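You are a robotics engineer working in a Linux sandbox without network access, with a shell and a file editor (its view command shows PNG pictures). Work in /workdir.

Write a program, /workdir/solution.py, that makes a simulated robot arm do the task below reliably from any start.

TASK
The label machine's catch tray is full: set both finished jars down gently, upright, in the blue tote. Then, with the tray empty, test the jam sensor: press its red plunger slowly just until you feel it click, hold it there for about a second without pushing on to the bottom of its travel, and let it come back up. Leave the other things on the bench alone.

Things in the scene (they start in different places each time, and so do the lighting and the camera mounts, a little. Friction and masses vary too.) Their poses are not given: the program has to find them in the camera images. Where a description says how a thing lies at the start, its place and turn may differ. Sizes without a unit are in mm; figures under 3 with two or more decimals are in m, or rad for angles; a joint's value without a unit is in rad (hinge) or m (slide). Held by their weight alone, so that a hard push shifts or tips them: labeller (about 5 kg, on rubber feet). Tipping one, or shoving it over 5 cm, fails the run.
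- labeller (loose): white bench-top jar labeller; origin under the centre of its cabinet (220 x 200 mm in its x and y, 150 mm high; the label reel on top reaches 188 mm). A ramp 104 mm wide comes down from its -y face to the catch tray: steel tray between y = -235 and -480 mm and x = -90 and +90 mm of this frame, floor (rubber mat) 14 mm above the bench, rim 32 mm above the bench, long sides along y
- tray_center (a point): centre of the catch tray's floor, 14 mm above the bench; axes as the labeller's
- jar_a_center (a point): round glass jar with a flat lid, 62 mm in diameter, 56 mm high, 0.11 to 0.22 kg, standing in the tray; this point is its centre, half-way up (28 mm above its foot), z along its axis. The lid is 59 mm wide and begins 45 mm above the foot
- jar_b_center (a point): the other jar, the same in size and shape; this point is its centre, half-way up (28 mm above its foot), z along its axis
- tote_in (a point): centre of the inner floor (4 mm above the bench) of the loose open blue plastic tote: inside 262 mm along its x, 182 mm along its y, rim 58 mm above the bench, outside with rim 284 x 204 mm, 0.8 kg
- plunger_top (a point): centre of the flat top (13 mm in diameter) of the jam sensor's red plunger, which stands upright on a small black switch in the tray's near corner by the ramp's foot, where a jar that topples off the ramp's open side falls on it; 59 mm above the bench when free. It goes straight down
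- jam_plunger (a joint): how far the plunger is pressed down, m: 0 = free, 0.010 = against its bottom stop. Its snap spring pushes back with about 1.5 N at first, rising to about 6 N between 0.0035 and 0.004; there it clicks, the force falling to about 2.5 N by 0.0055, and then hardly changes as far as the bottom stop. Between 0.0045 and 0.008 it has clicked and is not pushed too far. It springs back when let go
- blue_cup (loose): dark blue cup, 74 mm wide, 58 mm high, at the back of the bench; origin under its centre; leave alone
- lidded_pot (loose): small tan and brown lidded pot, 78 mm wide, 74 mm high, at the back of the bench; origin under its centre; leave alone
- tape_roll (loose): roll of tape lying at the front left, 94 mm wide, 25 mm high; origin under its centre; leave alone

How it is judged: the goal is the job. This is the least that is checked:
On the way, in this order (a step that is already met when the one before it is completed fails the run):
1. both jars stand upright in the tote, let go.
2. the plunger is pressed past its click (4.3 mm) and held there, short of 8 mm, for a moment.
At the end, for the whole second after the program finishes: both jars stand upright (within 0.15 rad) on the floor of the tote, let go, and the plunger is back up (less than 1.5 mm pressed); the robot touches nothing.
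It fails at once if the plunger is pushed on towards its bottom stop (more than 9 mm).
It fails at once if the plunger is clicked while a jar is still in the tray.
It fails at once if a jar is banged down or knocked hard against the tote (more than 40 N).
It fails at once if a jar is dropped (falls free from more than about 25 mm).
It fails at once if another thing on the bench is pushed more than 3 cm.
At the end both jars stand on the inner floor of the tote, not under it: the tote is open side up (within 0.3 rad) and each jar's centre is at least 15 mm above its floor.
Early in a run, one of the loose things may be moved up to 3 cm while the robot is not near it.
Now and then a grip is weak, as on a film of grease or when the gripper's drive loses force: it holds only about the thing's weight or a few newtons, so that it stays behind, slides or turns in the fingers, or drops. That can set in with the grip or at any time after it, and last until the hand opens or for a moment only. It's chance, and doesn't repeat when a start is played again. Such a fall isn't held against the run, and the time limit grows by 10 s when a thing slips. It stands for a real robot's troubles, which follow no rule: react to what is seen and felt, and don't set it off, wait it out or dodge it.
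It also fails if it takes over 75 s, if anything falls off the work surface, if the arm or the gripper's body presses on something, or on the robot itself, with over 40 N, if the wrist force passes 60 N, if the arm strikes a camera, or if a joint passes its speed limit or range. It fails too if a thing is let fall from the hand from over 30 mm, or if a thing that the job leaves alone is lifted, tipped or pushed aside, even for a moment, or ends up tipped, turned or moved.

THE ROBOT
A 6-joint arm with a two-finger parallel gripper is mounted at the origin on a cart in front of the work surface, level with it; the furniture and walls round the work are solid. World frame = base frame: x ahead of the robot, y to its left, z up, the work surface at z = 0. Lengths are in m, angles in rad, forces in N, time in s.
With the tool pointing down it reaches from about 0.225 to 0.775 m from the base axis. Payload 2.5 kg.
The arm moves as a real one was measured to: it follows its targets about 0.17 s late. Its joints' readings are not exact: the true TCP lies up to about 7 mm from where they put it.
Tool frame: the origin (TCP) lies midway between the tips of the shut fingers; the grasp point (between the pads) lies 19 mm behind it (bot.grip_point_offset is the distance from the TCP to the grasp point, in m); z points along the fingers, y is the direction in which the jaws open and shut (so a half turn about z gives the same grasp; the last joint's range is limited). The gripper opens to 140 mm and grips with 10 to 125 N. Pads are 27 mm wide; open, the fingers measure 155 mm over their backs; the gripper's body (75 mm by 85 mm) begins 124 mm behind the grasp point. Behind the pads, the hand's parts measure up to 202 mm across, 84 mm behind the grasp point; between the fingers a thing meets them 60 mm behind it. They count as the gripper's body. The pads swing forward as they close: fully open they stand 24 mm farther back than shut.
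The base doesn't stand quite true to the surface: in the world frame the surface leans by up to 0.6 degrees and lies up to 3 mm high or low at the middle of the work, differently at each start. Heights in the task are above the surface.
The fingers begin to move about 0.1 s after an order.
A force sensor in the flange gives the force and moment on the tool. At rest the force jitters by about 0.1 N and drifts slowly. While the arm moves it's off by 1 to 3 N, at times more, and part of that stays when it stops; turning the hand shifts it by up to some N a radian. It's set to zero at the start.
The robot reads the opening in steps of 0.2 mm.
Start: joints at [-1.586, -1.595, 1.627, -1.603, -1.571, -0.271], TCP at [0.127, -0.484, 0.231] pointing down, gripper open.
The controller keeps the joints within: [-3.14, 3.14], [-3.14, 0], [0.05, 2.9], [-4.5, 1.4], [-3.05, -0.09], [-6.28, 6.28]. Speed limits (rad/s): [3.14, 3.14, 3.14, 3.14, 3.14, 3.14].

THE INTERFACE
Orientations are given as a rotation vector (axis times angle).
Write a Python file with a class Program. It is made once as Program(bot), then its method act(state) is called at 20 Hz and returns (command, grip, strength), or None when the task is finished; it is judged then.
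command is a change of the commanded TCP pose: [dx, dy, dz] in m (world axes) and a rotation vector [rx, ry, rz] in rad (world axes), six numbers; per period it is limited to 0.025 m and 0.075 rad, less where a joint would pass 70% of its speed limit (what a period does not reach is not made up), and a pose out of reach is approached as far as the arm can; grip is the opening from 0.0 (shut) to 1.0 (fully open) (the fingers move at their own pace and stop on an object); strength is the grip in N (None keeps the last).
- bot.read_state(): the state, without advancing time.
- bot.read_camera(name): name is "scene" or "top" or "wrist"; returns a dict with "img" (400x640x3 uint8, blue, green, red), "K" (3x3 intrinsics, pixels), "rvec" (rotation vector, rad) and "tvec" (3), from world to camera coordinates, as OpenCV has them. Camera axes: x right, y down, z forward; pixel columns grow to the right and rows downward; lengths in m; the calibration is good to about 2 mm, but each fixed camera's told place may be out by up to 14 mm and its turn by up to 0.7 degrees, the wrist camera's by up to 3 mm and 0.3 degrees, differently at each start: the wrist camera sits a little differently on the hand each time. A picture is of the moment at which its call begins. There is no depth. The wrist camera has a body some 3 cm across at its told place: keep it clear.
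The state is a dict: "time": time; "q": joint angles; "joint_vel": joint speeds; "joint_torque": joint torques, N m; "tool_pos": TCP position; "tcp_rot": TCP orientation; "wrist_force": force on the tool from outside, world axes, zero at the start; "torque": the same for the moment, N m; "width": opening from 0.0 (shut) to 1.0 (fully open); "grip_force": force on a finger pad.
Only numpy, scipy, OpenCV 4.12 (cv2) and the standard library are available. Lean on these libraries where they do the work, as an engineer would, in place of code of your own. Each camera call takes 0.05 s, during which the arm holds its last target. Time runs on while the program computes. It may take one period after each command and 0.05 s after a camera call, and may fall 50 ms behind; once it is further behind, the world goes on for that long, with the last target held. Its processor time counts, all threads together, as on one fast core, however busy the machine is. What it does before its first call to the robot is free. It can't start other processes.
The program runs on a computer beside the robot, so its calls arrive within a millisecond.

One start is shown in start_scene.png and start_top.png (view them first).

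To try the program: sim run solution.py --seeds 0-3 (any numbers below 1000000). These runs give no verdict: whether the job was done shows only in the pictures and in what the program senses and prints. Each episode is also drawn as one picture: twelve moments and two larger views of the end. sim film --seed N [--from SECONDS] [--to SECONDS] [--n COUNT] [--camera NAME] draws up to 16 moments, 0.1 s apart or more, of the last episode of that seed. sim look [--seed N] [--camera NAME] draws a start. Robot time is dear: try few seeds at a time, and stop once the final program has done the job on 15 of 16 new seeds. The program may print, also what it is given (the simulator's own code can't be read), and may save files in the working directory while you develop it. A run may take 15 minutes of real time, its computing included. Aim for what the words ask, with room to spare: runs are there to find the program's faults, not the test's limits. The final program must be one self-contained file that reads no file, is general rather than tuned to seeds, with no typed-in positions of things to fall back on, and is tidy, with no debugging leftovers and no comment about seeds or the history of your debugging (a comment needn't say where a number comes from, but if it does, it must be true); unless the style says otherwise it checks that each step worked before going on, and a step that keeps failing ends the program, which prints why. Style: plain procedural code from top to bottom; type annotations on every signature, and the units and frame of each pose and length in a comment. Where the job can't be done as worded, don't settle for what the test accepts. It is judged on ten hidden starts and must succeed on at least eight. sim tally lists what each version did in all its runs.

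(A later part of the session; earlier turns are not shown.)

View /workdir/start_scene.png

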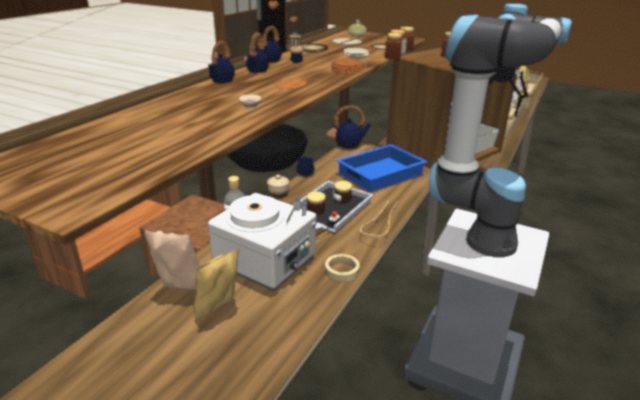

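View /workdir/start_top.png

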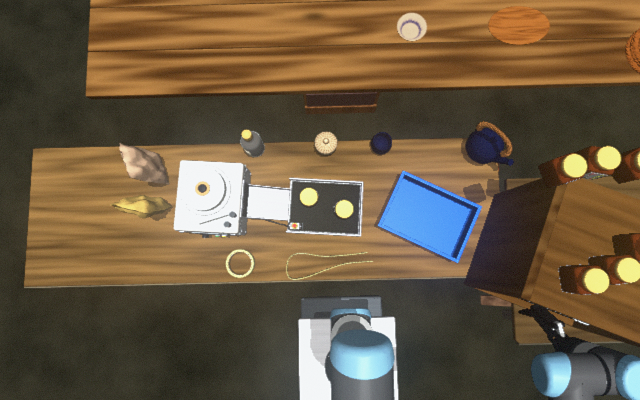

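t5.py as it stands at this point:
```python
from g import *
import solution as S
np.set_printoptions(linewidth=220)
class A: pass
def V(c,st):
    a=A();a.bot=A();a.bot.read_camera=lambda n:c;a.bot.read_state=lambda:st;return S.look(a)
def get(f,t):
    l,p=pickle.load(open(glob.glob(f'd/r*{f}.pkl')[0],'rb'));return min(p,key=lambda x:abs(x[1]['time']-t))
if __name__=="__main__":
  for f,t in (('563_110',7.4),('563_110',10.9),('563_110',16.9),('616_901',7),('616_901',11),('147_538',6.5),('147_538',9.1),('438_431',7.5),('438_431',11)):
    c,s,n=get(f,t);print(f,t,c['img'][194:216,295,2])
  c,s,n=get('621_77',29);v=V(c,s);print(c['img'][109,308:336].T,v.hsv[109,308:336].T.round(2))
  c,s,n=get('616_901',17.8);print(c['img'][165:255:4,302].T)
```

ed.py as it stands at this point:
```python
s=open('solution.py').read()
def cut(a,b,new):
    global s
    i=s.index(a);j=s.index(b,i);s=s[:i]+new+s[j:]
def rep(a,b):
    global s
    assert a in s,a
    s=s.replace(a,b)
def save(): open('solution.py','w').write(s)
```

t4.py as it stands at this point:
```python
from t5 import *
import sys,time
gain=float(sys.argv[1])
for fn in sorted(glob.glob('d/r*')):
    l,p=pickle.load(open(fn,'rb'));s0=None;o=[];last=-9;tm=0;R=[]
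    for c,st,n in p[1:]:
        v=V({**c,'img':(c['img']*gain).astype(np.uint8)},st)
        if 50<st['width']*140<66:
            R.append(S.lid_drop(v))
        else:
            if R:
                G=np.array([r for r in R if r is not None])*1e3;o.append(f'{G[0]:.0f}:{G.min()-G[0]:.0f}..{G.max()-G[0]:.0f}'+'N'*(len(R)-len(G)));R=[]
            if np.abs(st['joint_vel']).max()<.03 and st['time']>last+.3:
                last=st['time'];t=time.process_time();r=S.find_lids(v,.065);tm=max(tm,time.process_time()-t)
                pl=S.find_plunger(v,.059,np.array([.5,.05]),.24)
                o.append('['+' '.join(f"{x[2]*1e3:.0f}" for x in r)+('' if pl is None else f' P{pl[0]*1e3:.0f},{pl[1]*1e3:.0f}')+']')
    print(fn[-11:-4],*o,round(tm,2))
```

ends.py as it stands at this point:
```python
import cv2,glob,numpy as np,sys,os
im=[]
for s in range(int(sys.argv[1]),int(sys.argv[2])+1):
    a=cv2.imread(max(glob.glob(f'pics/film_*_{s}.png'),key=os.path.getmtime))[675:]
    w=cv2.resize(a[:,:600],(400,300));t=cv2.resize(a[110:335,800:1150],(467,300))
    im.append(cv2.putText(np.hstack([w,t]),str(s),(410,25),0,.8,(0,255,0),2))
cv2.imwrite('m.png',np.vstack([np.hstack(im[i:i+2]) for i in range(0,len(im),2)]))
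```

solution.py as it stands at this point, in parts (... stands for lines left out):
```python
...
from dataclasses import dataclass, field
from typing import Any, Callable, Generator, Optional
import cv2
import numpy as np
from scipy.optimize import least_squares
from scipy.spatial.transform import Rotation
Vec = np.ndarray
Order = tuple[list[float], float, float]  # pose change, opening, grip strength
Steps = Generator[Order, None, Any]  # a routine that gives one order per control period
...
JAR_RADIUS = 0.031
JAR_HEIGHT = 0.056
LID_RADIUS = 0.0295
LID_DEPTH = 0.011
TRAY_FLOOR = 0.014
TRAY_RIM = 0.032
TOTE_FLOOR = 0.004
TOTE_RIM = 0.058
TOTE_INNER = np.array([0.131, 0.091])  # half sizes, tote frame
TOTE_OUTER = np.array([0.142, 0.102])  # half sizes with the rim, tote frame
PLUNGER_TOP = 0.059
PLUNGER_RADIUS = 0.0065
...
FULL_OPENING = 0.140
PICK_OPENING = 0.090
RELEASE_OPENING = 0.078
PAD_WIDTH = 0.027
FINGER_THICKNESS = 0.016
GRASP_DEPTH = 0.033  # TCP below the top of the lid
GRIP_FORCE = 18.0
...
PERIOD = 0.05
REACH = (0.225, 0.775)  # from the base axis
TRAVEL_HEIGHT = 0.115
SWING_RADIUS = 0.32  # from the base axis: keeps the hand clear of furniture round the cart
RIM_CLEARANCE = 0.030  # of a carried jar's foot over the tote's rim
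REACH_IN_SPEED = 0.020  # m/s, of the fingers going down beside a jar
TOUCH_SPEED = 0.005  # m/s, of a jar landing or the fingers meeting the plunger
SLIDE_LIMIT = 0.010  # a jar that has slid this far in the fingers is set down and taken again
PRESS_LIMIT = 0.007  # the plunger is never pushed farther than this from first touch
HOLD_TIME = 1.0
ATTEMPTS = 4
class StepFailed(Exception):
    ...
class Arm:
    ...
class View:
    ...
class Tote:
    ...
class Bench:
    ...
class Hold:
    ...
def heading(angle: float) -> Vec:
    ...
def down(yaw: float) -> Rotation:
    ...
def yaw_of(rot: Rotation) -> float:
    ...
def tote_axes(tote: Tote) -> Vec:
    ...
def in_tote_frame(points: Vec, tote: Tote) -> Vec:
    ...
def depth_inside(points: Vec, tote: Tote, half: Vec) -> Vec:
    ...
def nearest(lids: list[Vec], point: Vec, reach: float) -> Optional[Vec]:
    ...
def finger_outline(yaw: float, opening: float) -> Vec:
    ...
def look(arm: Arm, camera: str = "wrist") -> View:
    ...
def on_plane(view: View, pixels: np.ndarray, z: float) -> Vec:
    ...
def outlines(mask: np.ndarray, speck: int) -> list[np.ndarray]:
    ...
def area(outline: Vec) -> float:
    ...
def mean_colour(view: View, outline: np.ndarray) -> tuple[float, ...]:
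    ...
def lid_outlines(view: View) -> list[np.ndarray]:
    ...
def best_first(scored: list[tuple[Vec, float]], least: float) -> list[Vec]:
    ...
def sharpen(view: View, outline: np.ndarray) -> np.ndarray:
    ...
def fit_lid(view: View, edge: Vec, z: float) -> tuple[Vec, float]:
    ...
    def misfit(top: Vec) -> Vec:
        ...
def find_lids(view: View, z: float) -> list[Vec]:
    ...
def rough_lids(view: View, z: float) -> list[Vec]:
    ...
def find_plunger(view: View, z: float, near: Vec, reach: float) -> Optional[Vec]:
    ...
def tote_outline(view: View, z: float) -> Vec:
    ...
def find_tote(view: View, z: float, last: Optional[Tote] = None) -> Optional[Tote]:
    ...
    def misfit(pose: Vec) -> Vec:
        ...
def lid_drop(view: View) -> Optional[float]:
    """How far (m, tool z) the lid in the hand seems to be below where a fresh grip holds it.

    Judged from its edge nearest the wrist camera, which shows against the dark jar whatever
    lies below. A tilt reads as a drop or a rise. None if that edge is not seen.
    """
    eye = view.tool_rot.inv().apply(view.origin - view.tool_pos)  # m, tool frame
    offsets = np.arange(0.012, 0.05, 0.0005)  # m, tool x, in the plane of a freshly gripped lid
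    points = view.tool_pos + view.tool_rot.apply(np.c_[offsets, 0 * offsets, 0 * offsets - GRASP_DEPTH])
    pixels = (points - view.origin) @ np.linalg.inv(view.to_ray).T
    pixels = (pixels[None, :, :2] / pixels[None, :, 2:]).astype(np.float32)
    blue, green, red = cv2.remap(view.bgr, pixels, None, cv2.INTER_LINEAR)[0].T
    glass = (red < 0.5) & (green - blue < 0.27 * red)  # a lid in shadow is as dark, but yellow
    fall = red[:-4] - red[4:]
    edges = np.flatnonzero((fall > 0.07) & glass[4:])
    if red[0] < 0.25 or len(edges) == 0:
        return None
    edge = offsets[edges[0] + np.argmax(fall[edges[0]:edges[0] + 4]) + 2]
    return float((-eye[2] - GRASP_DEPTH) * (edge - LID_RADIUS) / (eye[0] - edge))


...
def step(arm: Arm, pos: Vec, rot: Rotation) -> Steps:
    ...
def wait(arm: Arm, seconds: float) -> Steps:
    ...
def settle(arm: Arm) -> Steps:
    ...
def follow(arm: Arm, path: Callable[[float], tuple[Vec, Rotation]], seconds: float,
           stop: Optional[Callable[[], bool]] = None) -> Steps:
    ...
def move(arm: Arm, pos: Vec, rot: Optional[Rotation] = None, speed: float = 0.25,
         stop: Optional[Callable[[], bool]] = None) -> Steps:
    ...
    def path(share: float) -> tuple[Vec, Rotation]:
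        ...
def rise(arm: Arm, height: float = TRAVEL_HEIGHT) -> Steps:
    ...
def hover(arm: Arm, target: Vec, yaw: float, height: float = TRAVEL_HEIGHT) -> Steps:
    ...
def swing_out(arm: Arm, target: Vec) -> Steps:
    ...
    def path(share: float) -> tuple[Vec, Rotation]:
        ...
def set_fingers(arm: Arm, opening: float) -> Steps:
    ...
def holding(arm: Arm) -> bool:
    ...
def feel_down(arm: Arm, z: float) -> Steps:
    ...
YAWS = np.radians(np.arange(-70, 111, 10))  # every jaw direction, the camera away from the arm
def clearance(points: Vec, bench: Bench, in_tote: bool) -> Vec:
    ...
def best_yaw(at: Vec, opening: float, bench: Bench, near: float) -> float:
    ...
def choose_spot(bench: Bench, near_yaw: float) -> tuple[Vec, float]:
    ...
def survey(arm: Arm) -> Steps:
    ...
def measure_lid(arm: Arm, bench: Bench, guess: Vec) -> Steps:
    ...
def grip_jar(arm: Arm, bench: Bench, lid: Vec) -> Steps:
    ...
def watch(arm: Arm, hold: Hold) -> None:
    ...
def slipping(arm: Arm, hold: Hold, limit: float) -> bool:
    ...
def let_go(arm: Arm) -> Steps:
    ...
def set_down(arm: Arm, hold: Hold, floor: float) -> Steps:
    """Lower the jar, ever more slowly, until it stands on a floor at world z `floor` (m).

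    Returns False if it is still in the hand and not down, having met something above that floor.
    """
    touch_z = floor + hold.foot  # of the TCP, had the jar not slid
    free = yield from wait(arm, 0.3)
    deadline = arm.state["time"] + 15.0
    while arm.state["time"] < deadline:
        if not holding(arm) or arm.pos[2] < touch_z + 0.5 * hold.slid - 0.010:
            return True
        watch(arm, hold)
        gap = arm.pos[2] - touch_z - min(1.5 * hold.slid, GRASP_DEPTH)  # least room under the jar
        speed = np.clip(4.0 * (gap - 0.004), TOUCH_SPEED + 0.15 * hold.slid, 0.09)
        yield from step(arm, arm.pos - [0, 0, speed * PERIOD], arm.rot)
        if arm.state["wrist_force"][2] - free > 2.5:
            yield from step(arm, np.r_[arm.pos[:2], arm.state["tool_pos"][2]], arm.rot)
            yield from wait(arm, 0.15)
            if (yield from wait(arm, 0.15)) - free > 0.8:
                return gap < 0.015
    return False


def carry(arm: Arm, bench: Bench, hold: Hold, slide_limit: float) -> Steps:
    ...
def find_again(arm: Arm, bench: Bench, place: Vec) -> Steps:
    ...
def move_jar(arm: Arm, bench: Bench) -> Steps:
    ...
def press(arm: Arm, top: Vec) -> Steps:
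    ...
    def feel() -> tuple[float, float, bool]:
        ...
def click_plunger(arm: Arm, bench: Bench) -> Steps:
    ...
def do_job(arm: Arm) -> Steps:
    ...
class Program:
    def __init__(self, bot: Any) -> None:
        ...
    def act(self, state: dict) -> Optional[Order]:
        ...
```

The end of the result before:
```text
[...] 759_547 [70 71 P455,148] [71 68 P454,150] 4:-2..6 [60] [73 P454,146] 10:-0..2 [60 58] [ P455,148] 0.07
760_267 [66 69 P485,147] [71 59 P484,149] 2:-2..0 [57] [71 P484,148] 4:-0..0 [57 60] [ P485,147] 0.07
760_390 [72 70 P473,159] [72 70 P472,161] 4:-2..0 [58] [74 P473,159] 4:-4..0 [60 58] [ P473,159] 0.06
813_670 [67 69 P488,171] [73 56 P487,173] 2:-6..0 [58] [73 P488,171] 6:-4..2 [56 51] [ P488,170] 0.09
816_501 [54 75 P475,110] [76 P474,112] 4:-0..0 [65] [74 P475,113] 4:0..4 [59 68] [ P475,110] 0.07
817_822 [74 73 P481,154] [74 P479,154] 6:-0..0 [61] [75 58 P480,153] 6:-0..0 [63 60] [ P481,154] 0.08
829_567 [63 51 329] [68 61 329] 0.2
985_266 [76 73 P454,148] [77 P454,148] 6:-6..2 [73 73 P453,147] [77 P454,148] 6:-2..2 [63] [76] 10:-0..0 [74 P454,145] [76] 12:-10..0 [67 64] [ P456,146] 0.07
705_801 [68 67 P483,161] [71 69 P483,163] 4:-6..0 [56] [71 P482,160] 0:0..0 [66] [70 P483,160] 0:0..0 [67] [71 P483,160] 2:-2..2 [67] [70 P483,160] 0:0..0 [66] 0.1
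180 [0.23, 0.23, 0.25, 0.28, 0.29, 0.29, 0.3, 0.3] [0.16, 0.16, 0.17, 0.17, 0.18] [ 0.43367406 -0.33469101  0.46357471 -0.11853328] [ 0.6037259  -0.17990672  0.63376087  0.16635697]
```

```bash
cd /workdir; python3 - <<'E'
from t5 import *
l,p=pickle.load(open(glob.glob('d/r*563_110*')[0],'rb'))
for c,s,n in p:
    if 50<s['width']*140<66 and S.lid_drop(V(c,s)) is None: print(s['time'],c['img'][190:214:2,295].T)
E
```

```text
23.9 [[ 16  20  12  14  18  23  21  17  39  50  59  66]
 [ 22  27  24  29  29  33  29  30  68  83  96 110]
 [ 32  34  37  32  39  43  44  44  83  99 114 131]]
24.3 [[ 11  19  20  20  20  14  19  16  42  50  55  67]
 [ 27  25  25  26  29  28  27  25  69  80  93 110]
 [ 32  36  39  36  42  40  41  43  84  96 112 132]]
24.7 [[ 12  16  16  20  17  17  18  12  39  51  56  65]
 [ 20  26  27  26  26  27  29  27  68  84  94 108]
 [ 31  35  36  37  41  41  39  41  83  98 112 130]]
```

```bash
cd /workdir; python3 - <<'E'
from ed import *
rep('(green - blue < 0.27 * red)','(green - blue < np.maximum(0.27 * red, 0.07))')
rep('touch_z + 0.5 * hold.slid','touch_z + 0.25 * hold.slid')
save()
E
(python3 t4.py 1; python3 t4.py .7) | grep -oE '[0-9-]+:[0-9-]+\.\.[0-9-]+N*' | cut -d: -f2 | sort | uniq -c | tr '\n' ' '; echo; awk 'length>118' solution.py; sim run solution.py --seeds 1003 | grep -v drawn; sim run solution.py --seeds 2000-2007 | grep -v -e printed: -e drawn; python3 ends.py 2000 2007
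```

View /workdir/m.png

```text
     26 -0..0      15 -0..2       1 -0..4       1 -10..0      10 -2..0       5 -2..2       2 -2..6       5 -4..0       1 -4..2       5 -6..0       2 -6..2       1 -9..0       7 0..0       3 0..2       3 0..4       1 0..6 
seed 1003: ran (46.08 s, 0.17 s of it while the program computed)
  peaks (forces smoothed over 0.04 s; joint_speed as a share of its limit): {'wrist_N': 6.28, 'joint_speed': 0.49}
  printed:
    Click felt 4.9 mm down after a peak of 5.5 N; held at 6.0 mm.
    Done: both jars are in the tote and the jam sensor clicked.
1 run
seed 2000: ran (43.43 s, 0.12 s of it while the program computed)
  peaks (forces smoothed over 0.04 s; joint_speed as a share of its limit): {'wrist_N': 6.29, 'joint_speed': 0.51}
    Click felt 5.0 mm down after a peak of 5.8 N; held at 6.1 mm.
    Done: both jars are in the tote and the jam sensor clicked.
seed 2001: ran (44.1 s, 0.15 s of it while the program computed)
  peaks (forces smoothed over 0.04 s; joint_speed as a share of its limit): {'wrist_N': 6.27, 'joint_speed': 0.53}
    Click felt 4.9 mm down after a peak of 6.0 N; held at 6.0 mm.
    Done: both jars are in the tote and the jam sensor clicked.
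seed 2002: ran (44.65 s, 0.35 s of it while the program computed)
  peaks (forces smoothed over 0.04 s; joint_speed as a share of its limit): {'wrist_N': 8.05, 'joint_speed': 0.54}
    Click felt 5.1 mm down after a peak of 5.8 N; held at 6.3 mm.
    Done: both jars are in the tote and the jam sensor clicked.
seed 2003: ran (45.65 s, 0.15 s of it while the program computed)
  peaks (forces smoothed over 0.04 s; joint_speed as a share of its limit): {'wrist_N': 7.07, 'joint_speed': 0.49}
    Click felt 5.1 mm down after a peak of 5.3 N; held at 6.3 mm.
    Done: both jars are in the tote and the jam sensor clicked.
seed 2004: ran (43.7 s, 0.1 s of it while the program computed)
  peaks (forces smoothed over 0.04 s; joint_speed as a share of its limit): {'wrist_N': 6.73, 'joint_speed': 0.53}
    Click felt 5.0 mm down after a peak of 5.8 N; held at 6.1 mm.
    Done: both jars are in the tote and the jam sensor clicked.
seed 2005: ran (44.49 s, 0.14 s of it while the program computed)
  peaks (forces smoothed over 0.04 s; joint_speed as a share of its limit): {'wrist_N': 6.12, 'joint_speed': 0.42}
    Click felt 5.2 mm down after a peak of 5.8 N; held at 6.3 mm.
    Done: both jars are in the tote and the jam sensor clicked.
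seed 2006: ran (43.93 s, 0.17 s of it while the program computed)
  peaks (forces smoothed over 0.04 s; joint_speed as a share of its limit): {'wrist_N': 6.22, 'joint_speed': 0.42}
    Click felt 5.1 mm down after a peak of 5.5 N; held at 6.2 mm.
    Done: both jars are in the tote and the jam sensor clicked.
seed 2007: ran (44.49 s, 0.19 s of it while the program computed)
  peaks (forces smoothed over 0.04 s; joint_speed as a share of its limit): {'wrist_N': 6.22, 'joint_speed': 0.51}
    Click felt 5.0 mm down after a peak of 5.9 N; held at 6.1 mm.
    Done: both jars are in the tote and the jam sensor clicked.
8 run
```

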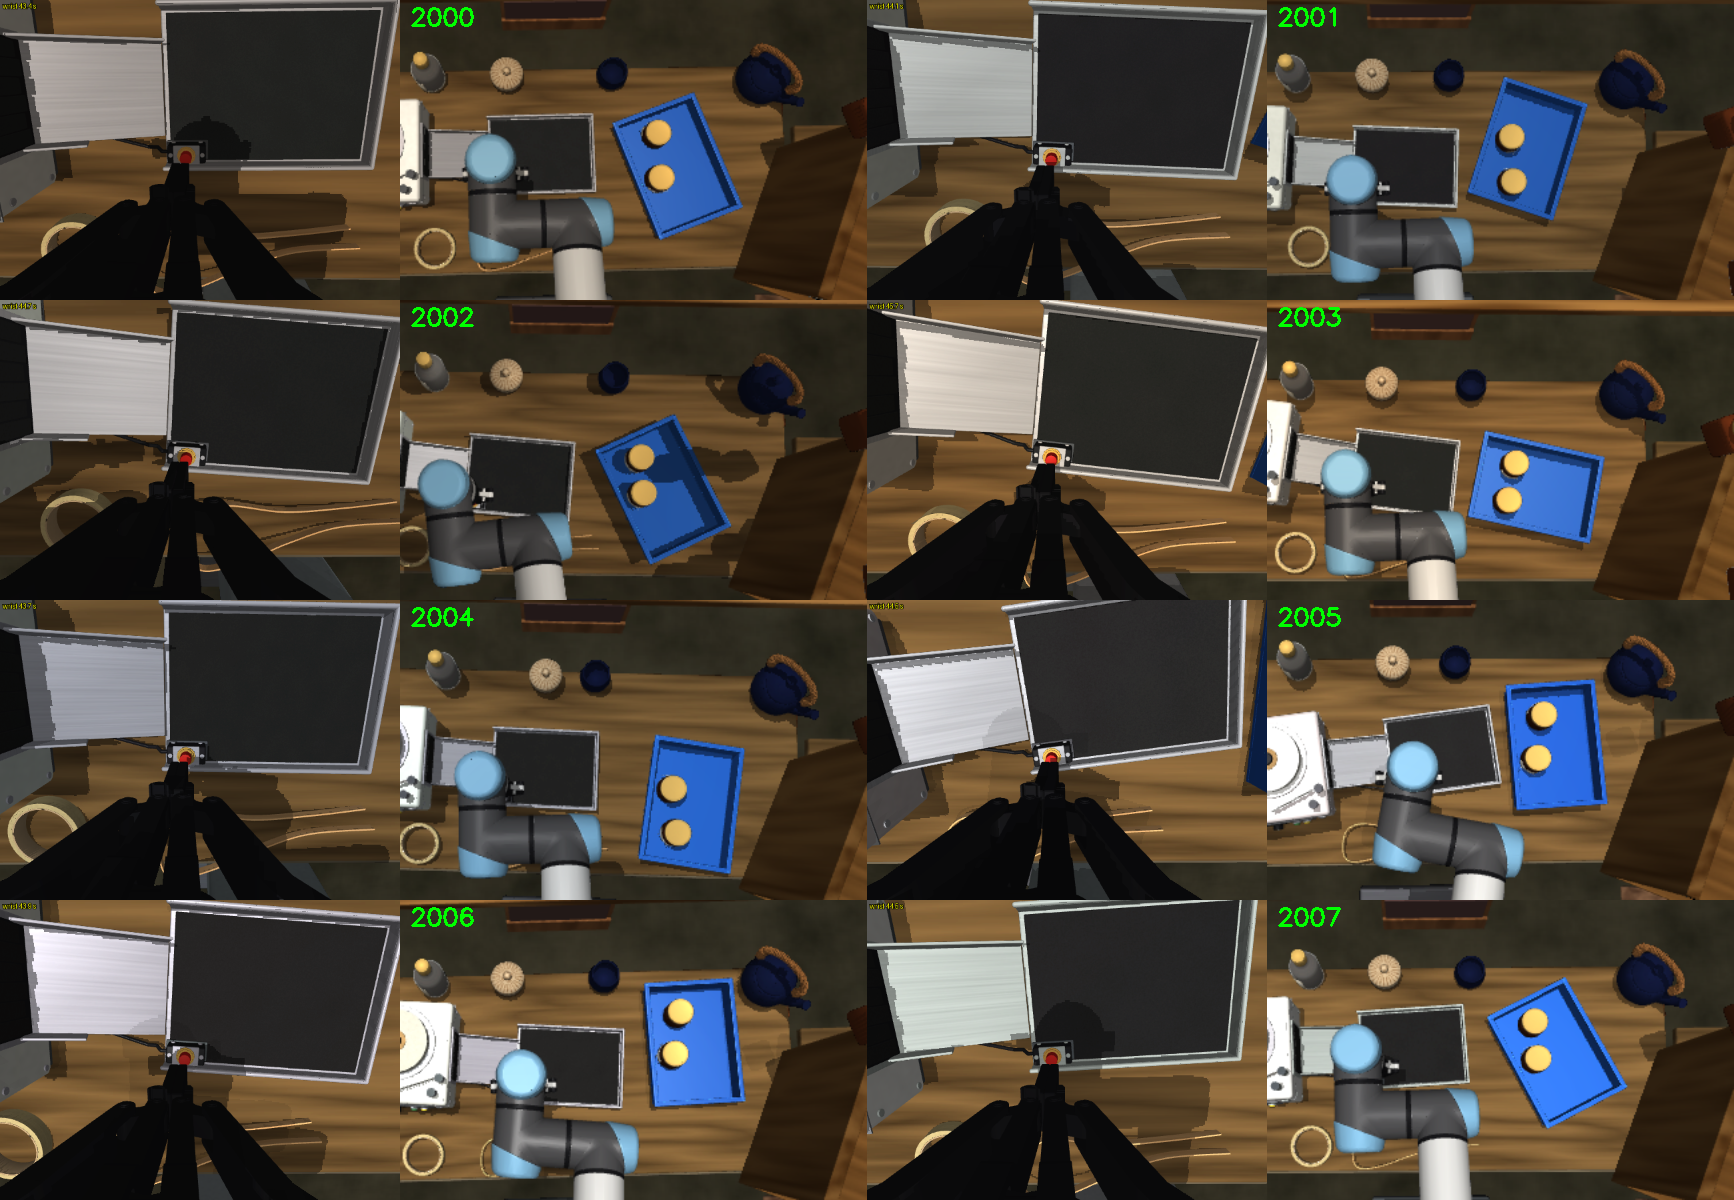

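```bash
cd /workdir; sim run solution.py --seeds 2008-2015 | grep -v -e printed: -e drawn; python3 ends.py 2008 2015; sim tally | tail -25; python3 - <<'E'
import ast,re
s=open('solution.py').read();t=ast.parse(s)
for n in ast.walk(t):
    if isinstance(n,ast.FunctionDef):
        if n.returns is None or any(a.annotation is None and a.arg!='self' for a in n.args.args): print('unannotated',n.name)
        if len(re.findall(r'\b'+n.name+r'\b',s))<2: print('unused',n.name)
print([c for c in re.findall(r'^([A-Z_]+) =',s,re.M) if len(re.findall(r'\b'+c+r'\b',s))<2], re.findall(r'print\(.*',s))
E
```

View /workdir/m.png

```text
seed 2008: ran (53.52 s, 0.12 s of it while the program computed)
  peaks (forces smoothed over 0.04 s; joint_speed as a share of its limit): {'wrist_N': 8.09, 'joint_speed': 0.49}
    The jar slipped as it was lifted; putting it back.
    Click felt 5.1 mm down after a peak of 5.5 N; held at 6.3 mm.
    Done: both jars are in the tote and the jam sensor clicked.
seed 2009: ran (46.33 s, 0.17 s of it while the program computed)
  peaks (forces smoothed over 0.04 s; joint_speed as a share of its limit): {'wrist_N': 6.34, 'joint_speed': 0.58}
    Click felt 4.9 mm down after a peak of 6.0 N; held at 6.1 mm.
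    Done: both jars are in the tote and the jam sensor clicked.
seed 2010: ran (46.91 s, 0.16 s of it while the program computed)
  peaks (forces smoothed over 0.04 s; joint_speed as a share of its limit): {'wrist_N': 10.06, 'joint_speed': 0.52}
    Click felt 5.1 mm down after a peak of 5.9 N; held at 6.2 mm.
    Done: both jars are in the tote and the jam sensor clicked.
seed 2011: ran (59.53 s, 0.17 s of it while the program computed)
  peaks (forces smoothed over 0.04 s; joint_speed as a share of its limit): {'wrist_N': 6.87, 'joint_speed': 0.53}
    The jar slipped as it was lifted; putting it back.
    The jar slipped as it was lifted; putting it back.
    Click felt 5.0 mm down after a peak of 6.0 N; held at 6.1 mm.
    Done: both jars are in the tote and the jam sensor clicked.
seed 2012: ran (44.08 s, 0.33 s of it while the program computed)
  peaks (forces smoothed over 0.04 s; joint_speed as a share of its limit): {'wrist_N': 7.58, 'joint_speed': 0.54}
    Click felt 4.9 mm down after a peak of 5.8 N; held at 6.0 mm.
    Done: both jars are in the tote and the jam sensor clicked.
seed 2013: ran (42.75 s, 0.25 s of it while the program computed)
  peaks (forces smoothed over 0.04 s; joint_speed as a share of its limit): {'wrist_N': 6.34, 'joint_speed': 0.49}
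    Click felt 5.1 mm down after a peak of 5.7 N; held at 6.3 mm.
    Done: both jars are in the tote and the jam sensor clicked.
seed 2014: ran (45.19 s, 0.09 s of it while the program computed)
  peaks (forces smoothed over 0.04 s; joint_speed as a share of its limit): {'wrist_N': 10.92, 'joint_speed': 0.49}
    Click felt 5.2 mm down after a peak of 6.1 N; held at 6.4 mm.
    Done: both jars are in the tote and the jam sensor clicked.
seed 2015: ran (43.05 s, 0.35 s of it while the program computed)
  peaks (forces smoothed over 0.04 s; joint_speed as a share of its limit): {'wrist_N': 6.32, 'joint_speed': 0.55}
    Click felt 5.0 mm down after a peak of 5.7 N; held at 6.1 mm.
    Done: both jars are in the tote and the jam sensor clicked.
8 run
versions 1-4: 8 runs
version 5, dev.py: 6 runs, on seeds 100-105; peak wrist force 9 N, highest fall 0 mm, largest shift of a thing to be left alone 0 mm
version 6, dev.py: 8 runs, on seeds 104-111; peak wrist force 8 N, highest fall 0 mm, largest shift of a thing to be left alone 0 mm
version 7, devi111.py: 1 runs, on seeds 111; peak wrist force 8 N, highest fall 40 mm, largest shift of a thing to be left alone 0 mm
version 8, devi112.py: 1 runs, on seeds 112; peak wrist force 6 N, highest fall 66 mm, largest shift of a thing to be left alone 0 mm
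version 9, devi100.py: 1 runs, on seeds 100; peak wrist force 64 N, highest fall 50 mm, largest shift of a thing to be left alone 0 mm
version 10, devi100.py: 1 runs, on seeds 100; peak wrist force 6 N, highest fall 49 mm, largest shift of a thing to be left alone 0 mm
version 11, devi112.py: 1 runs, on seeds 112; peak wrist force 10 N, highest fall 49 mm, largest shift of a thing to be left alone 0 mm
version 12, devi113.py: 1 runs, on seeds 113; peak wrist force 3 N, highest fall 38 mm, largest shift of a thing to be left alone 0 mm
version 13, devi112.py: 1 runs, on seeds 112; peak wrist force 9 N, highest fall 49 mm, largest shift of a thing to be left alone 0 mm
version 14, solution.py: 8 runs, on seeds 1000-1007; peak wrist force 9 N, highest fall 2 mm, largest shift of a thing to be left alone 0 mm
version 15, dev.py: 1 runs, on seeds 1003; peak wrist force 4 N, highest fall 0 mm, largest shift of a thing to be left alone 0 mm
version 16, solution.py as it stands: 17 runs, on seeds 1003,2000-2015; peak wrist force 11 N, highest fall 0 mm, largest shift of a thing to be left alone 0 mm
unused __init__
unused act
[] ['print("The grip did not take.")', 'print("The jar slipped as it was lifted; putting it back.")', 'print("The jar fell on the way; looking for it.")', 'print(f"Click felt {1000 * (touch_z - z):.1f} mm down after a peak of {peak:.1f} N; "', 'print("Done: both jars are in the tote and the jam sensor clicked.")', 'print(f"Stopped: {reason}.")']
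```

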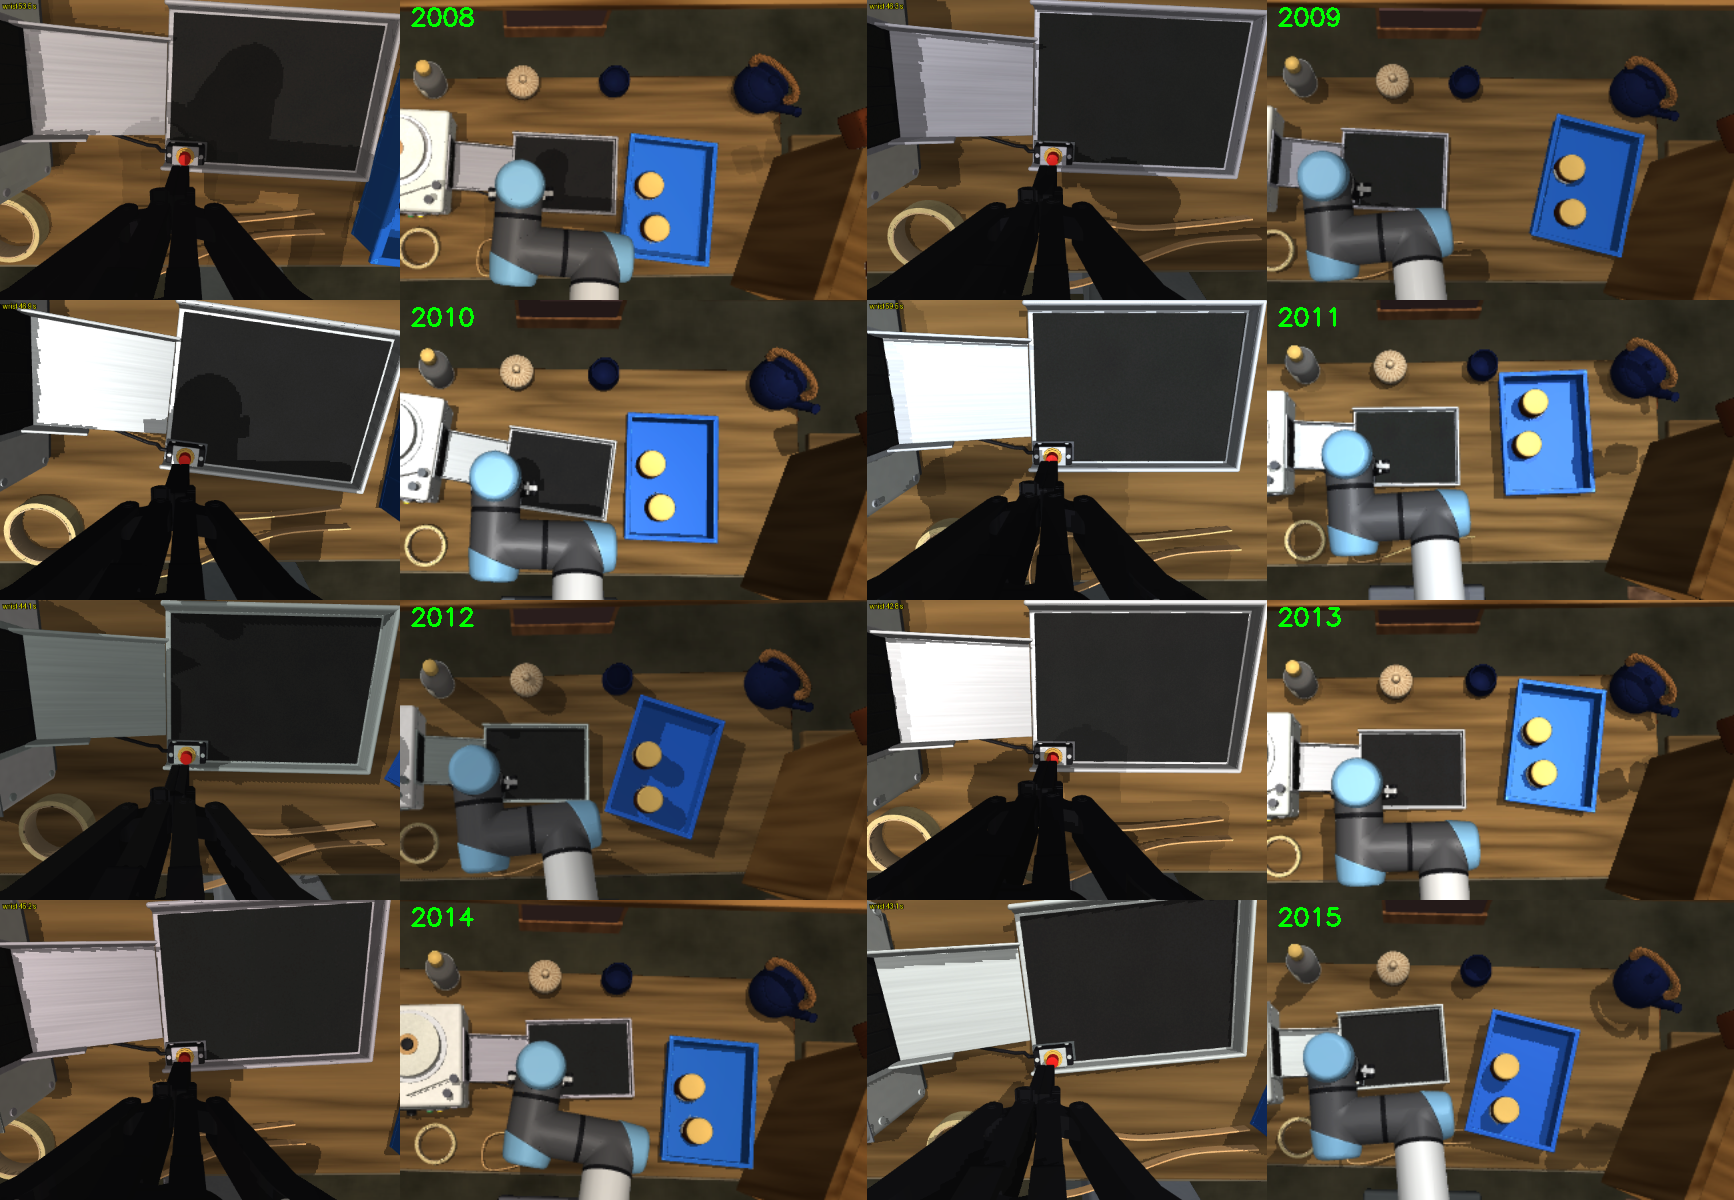

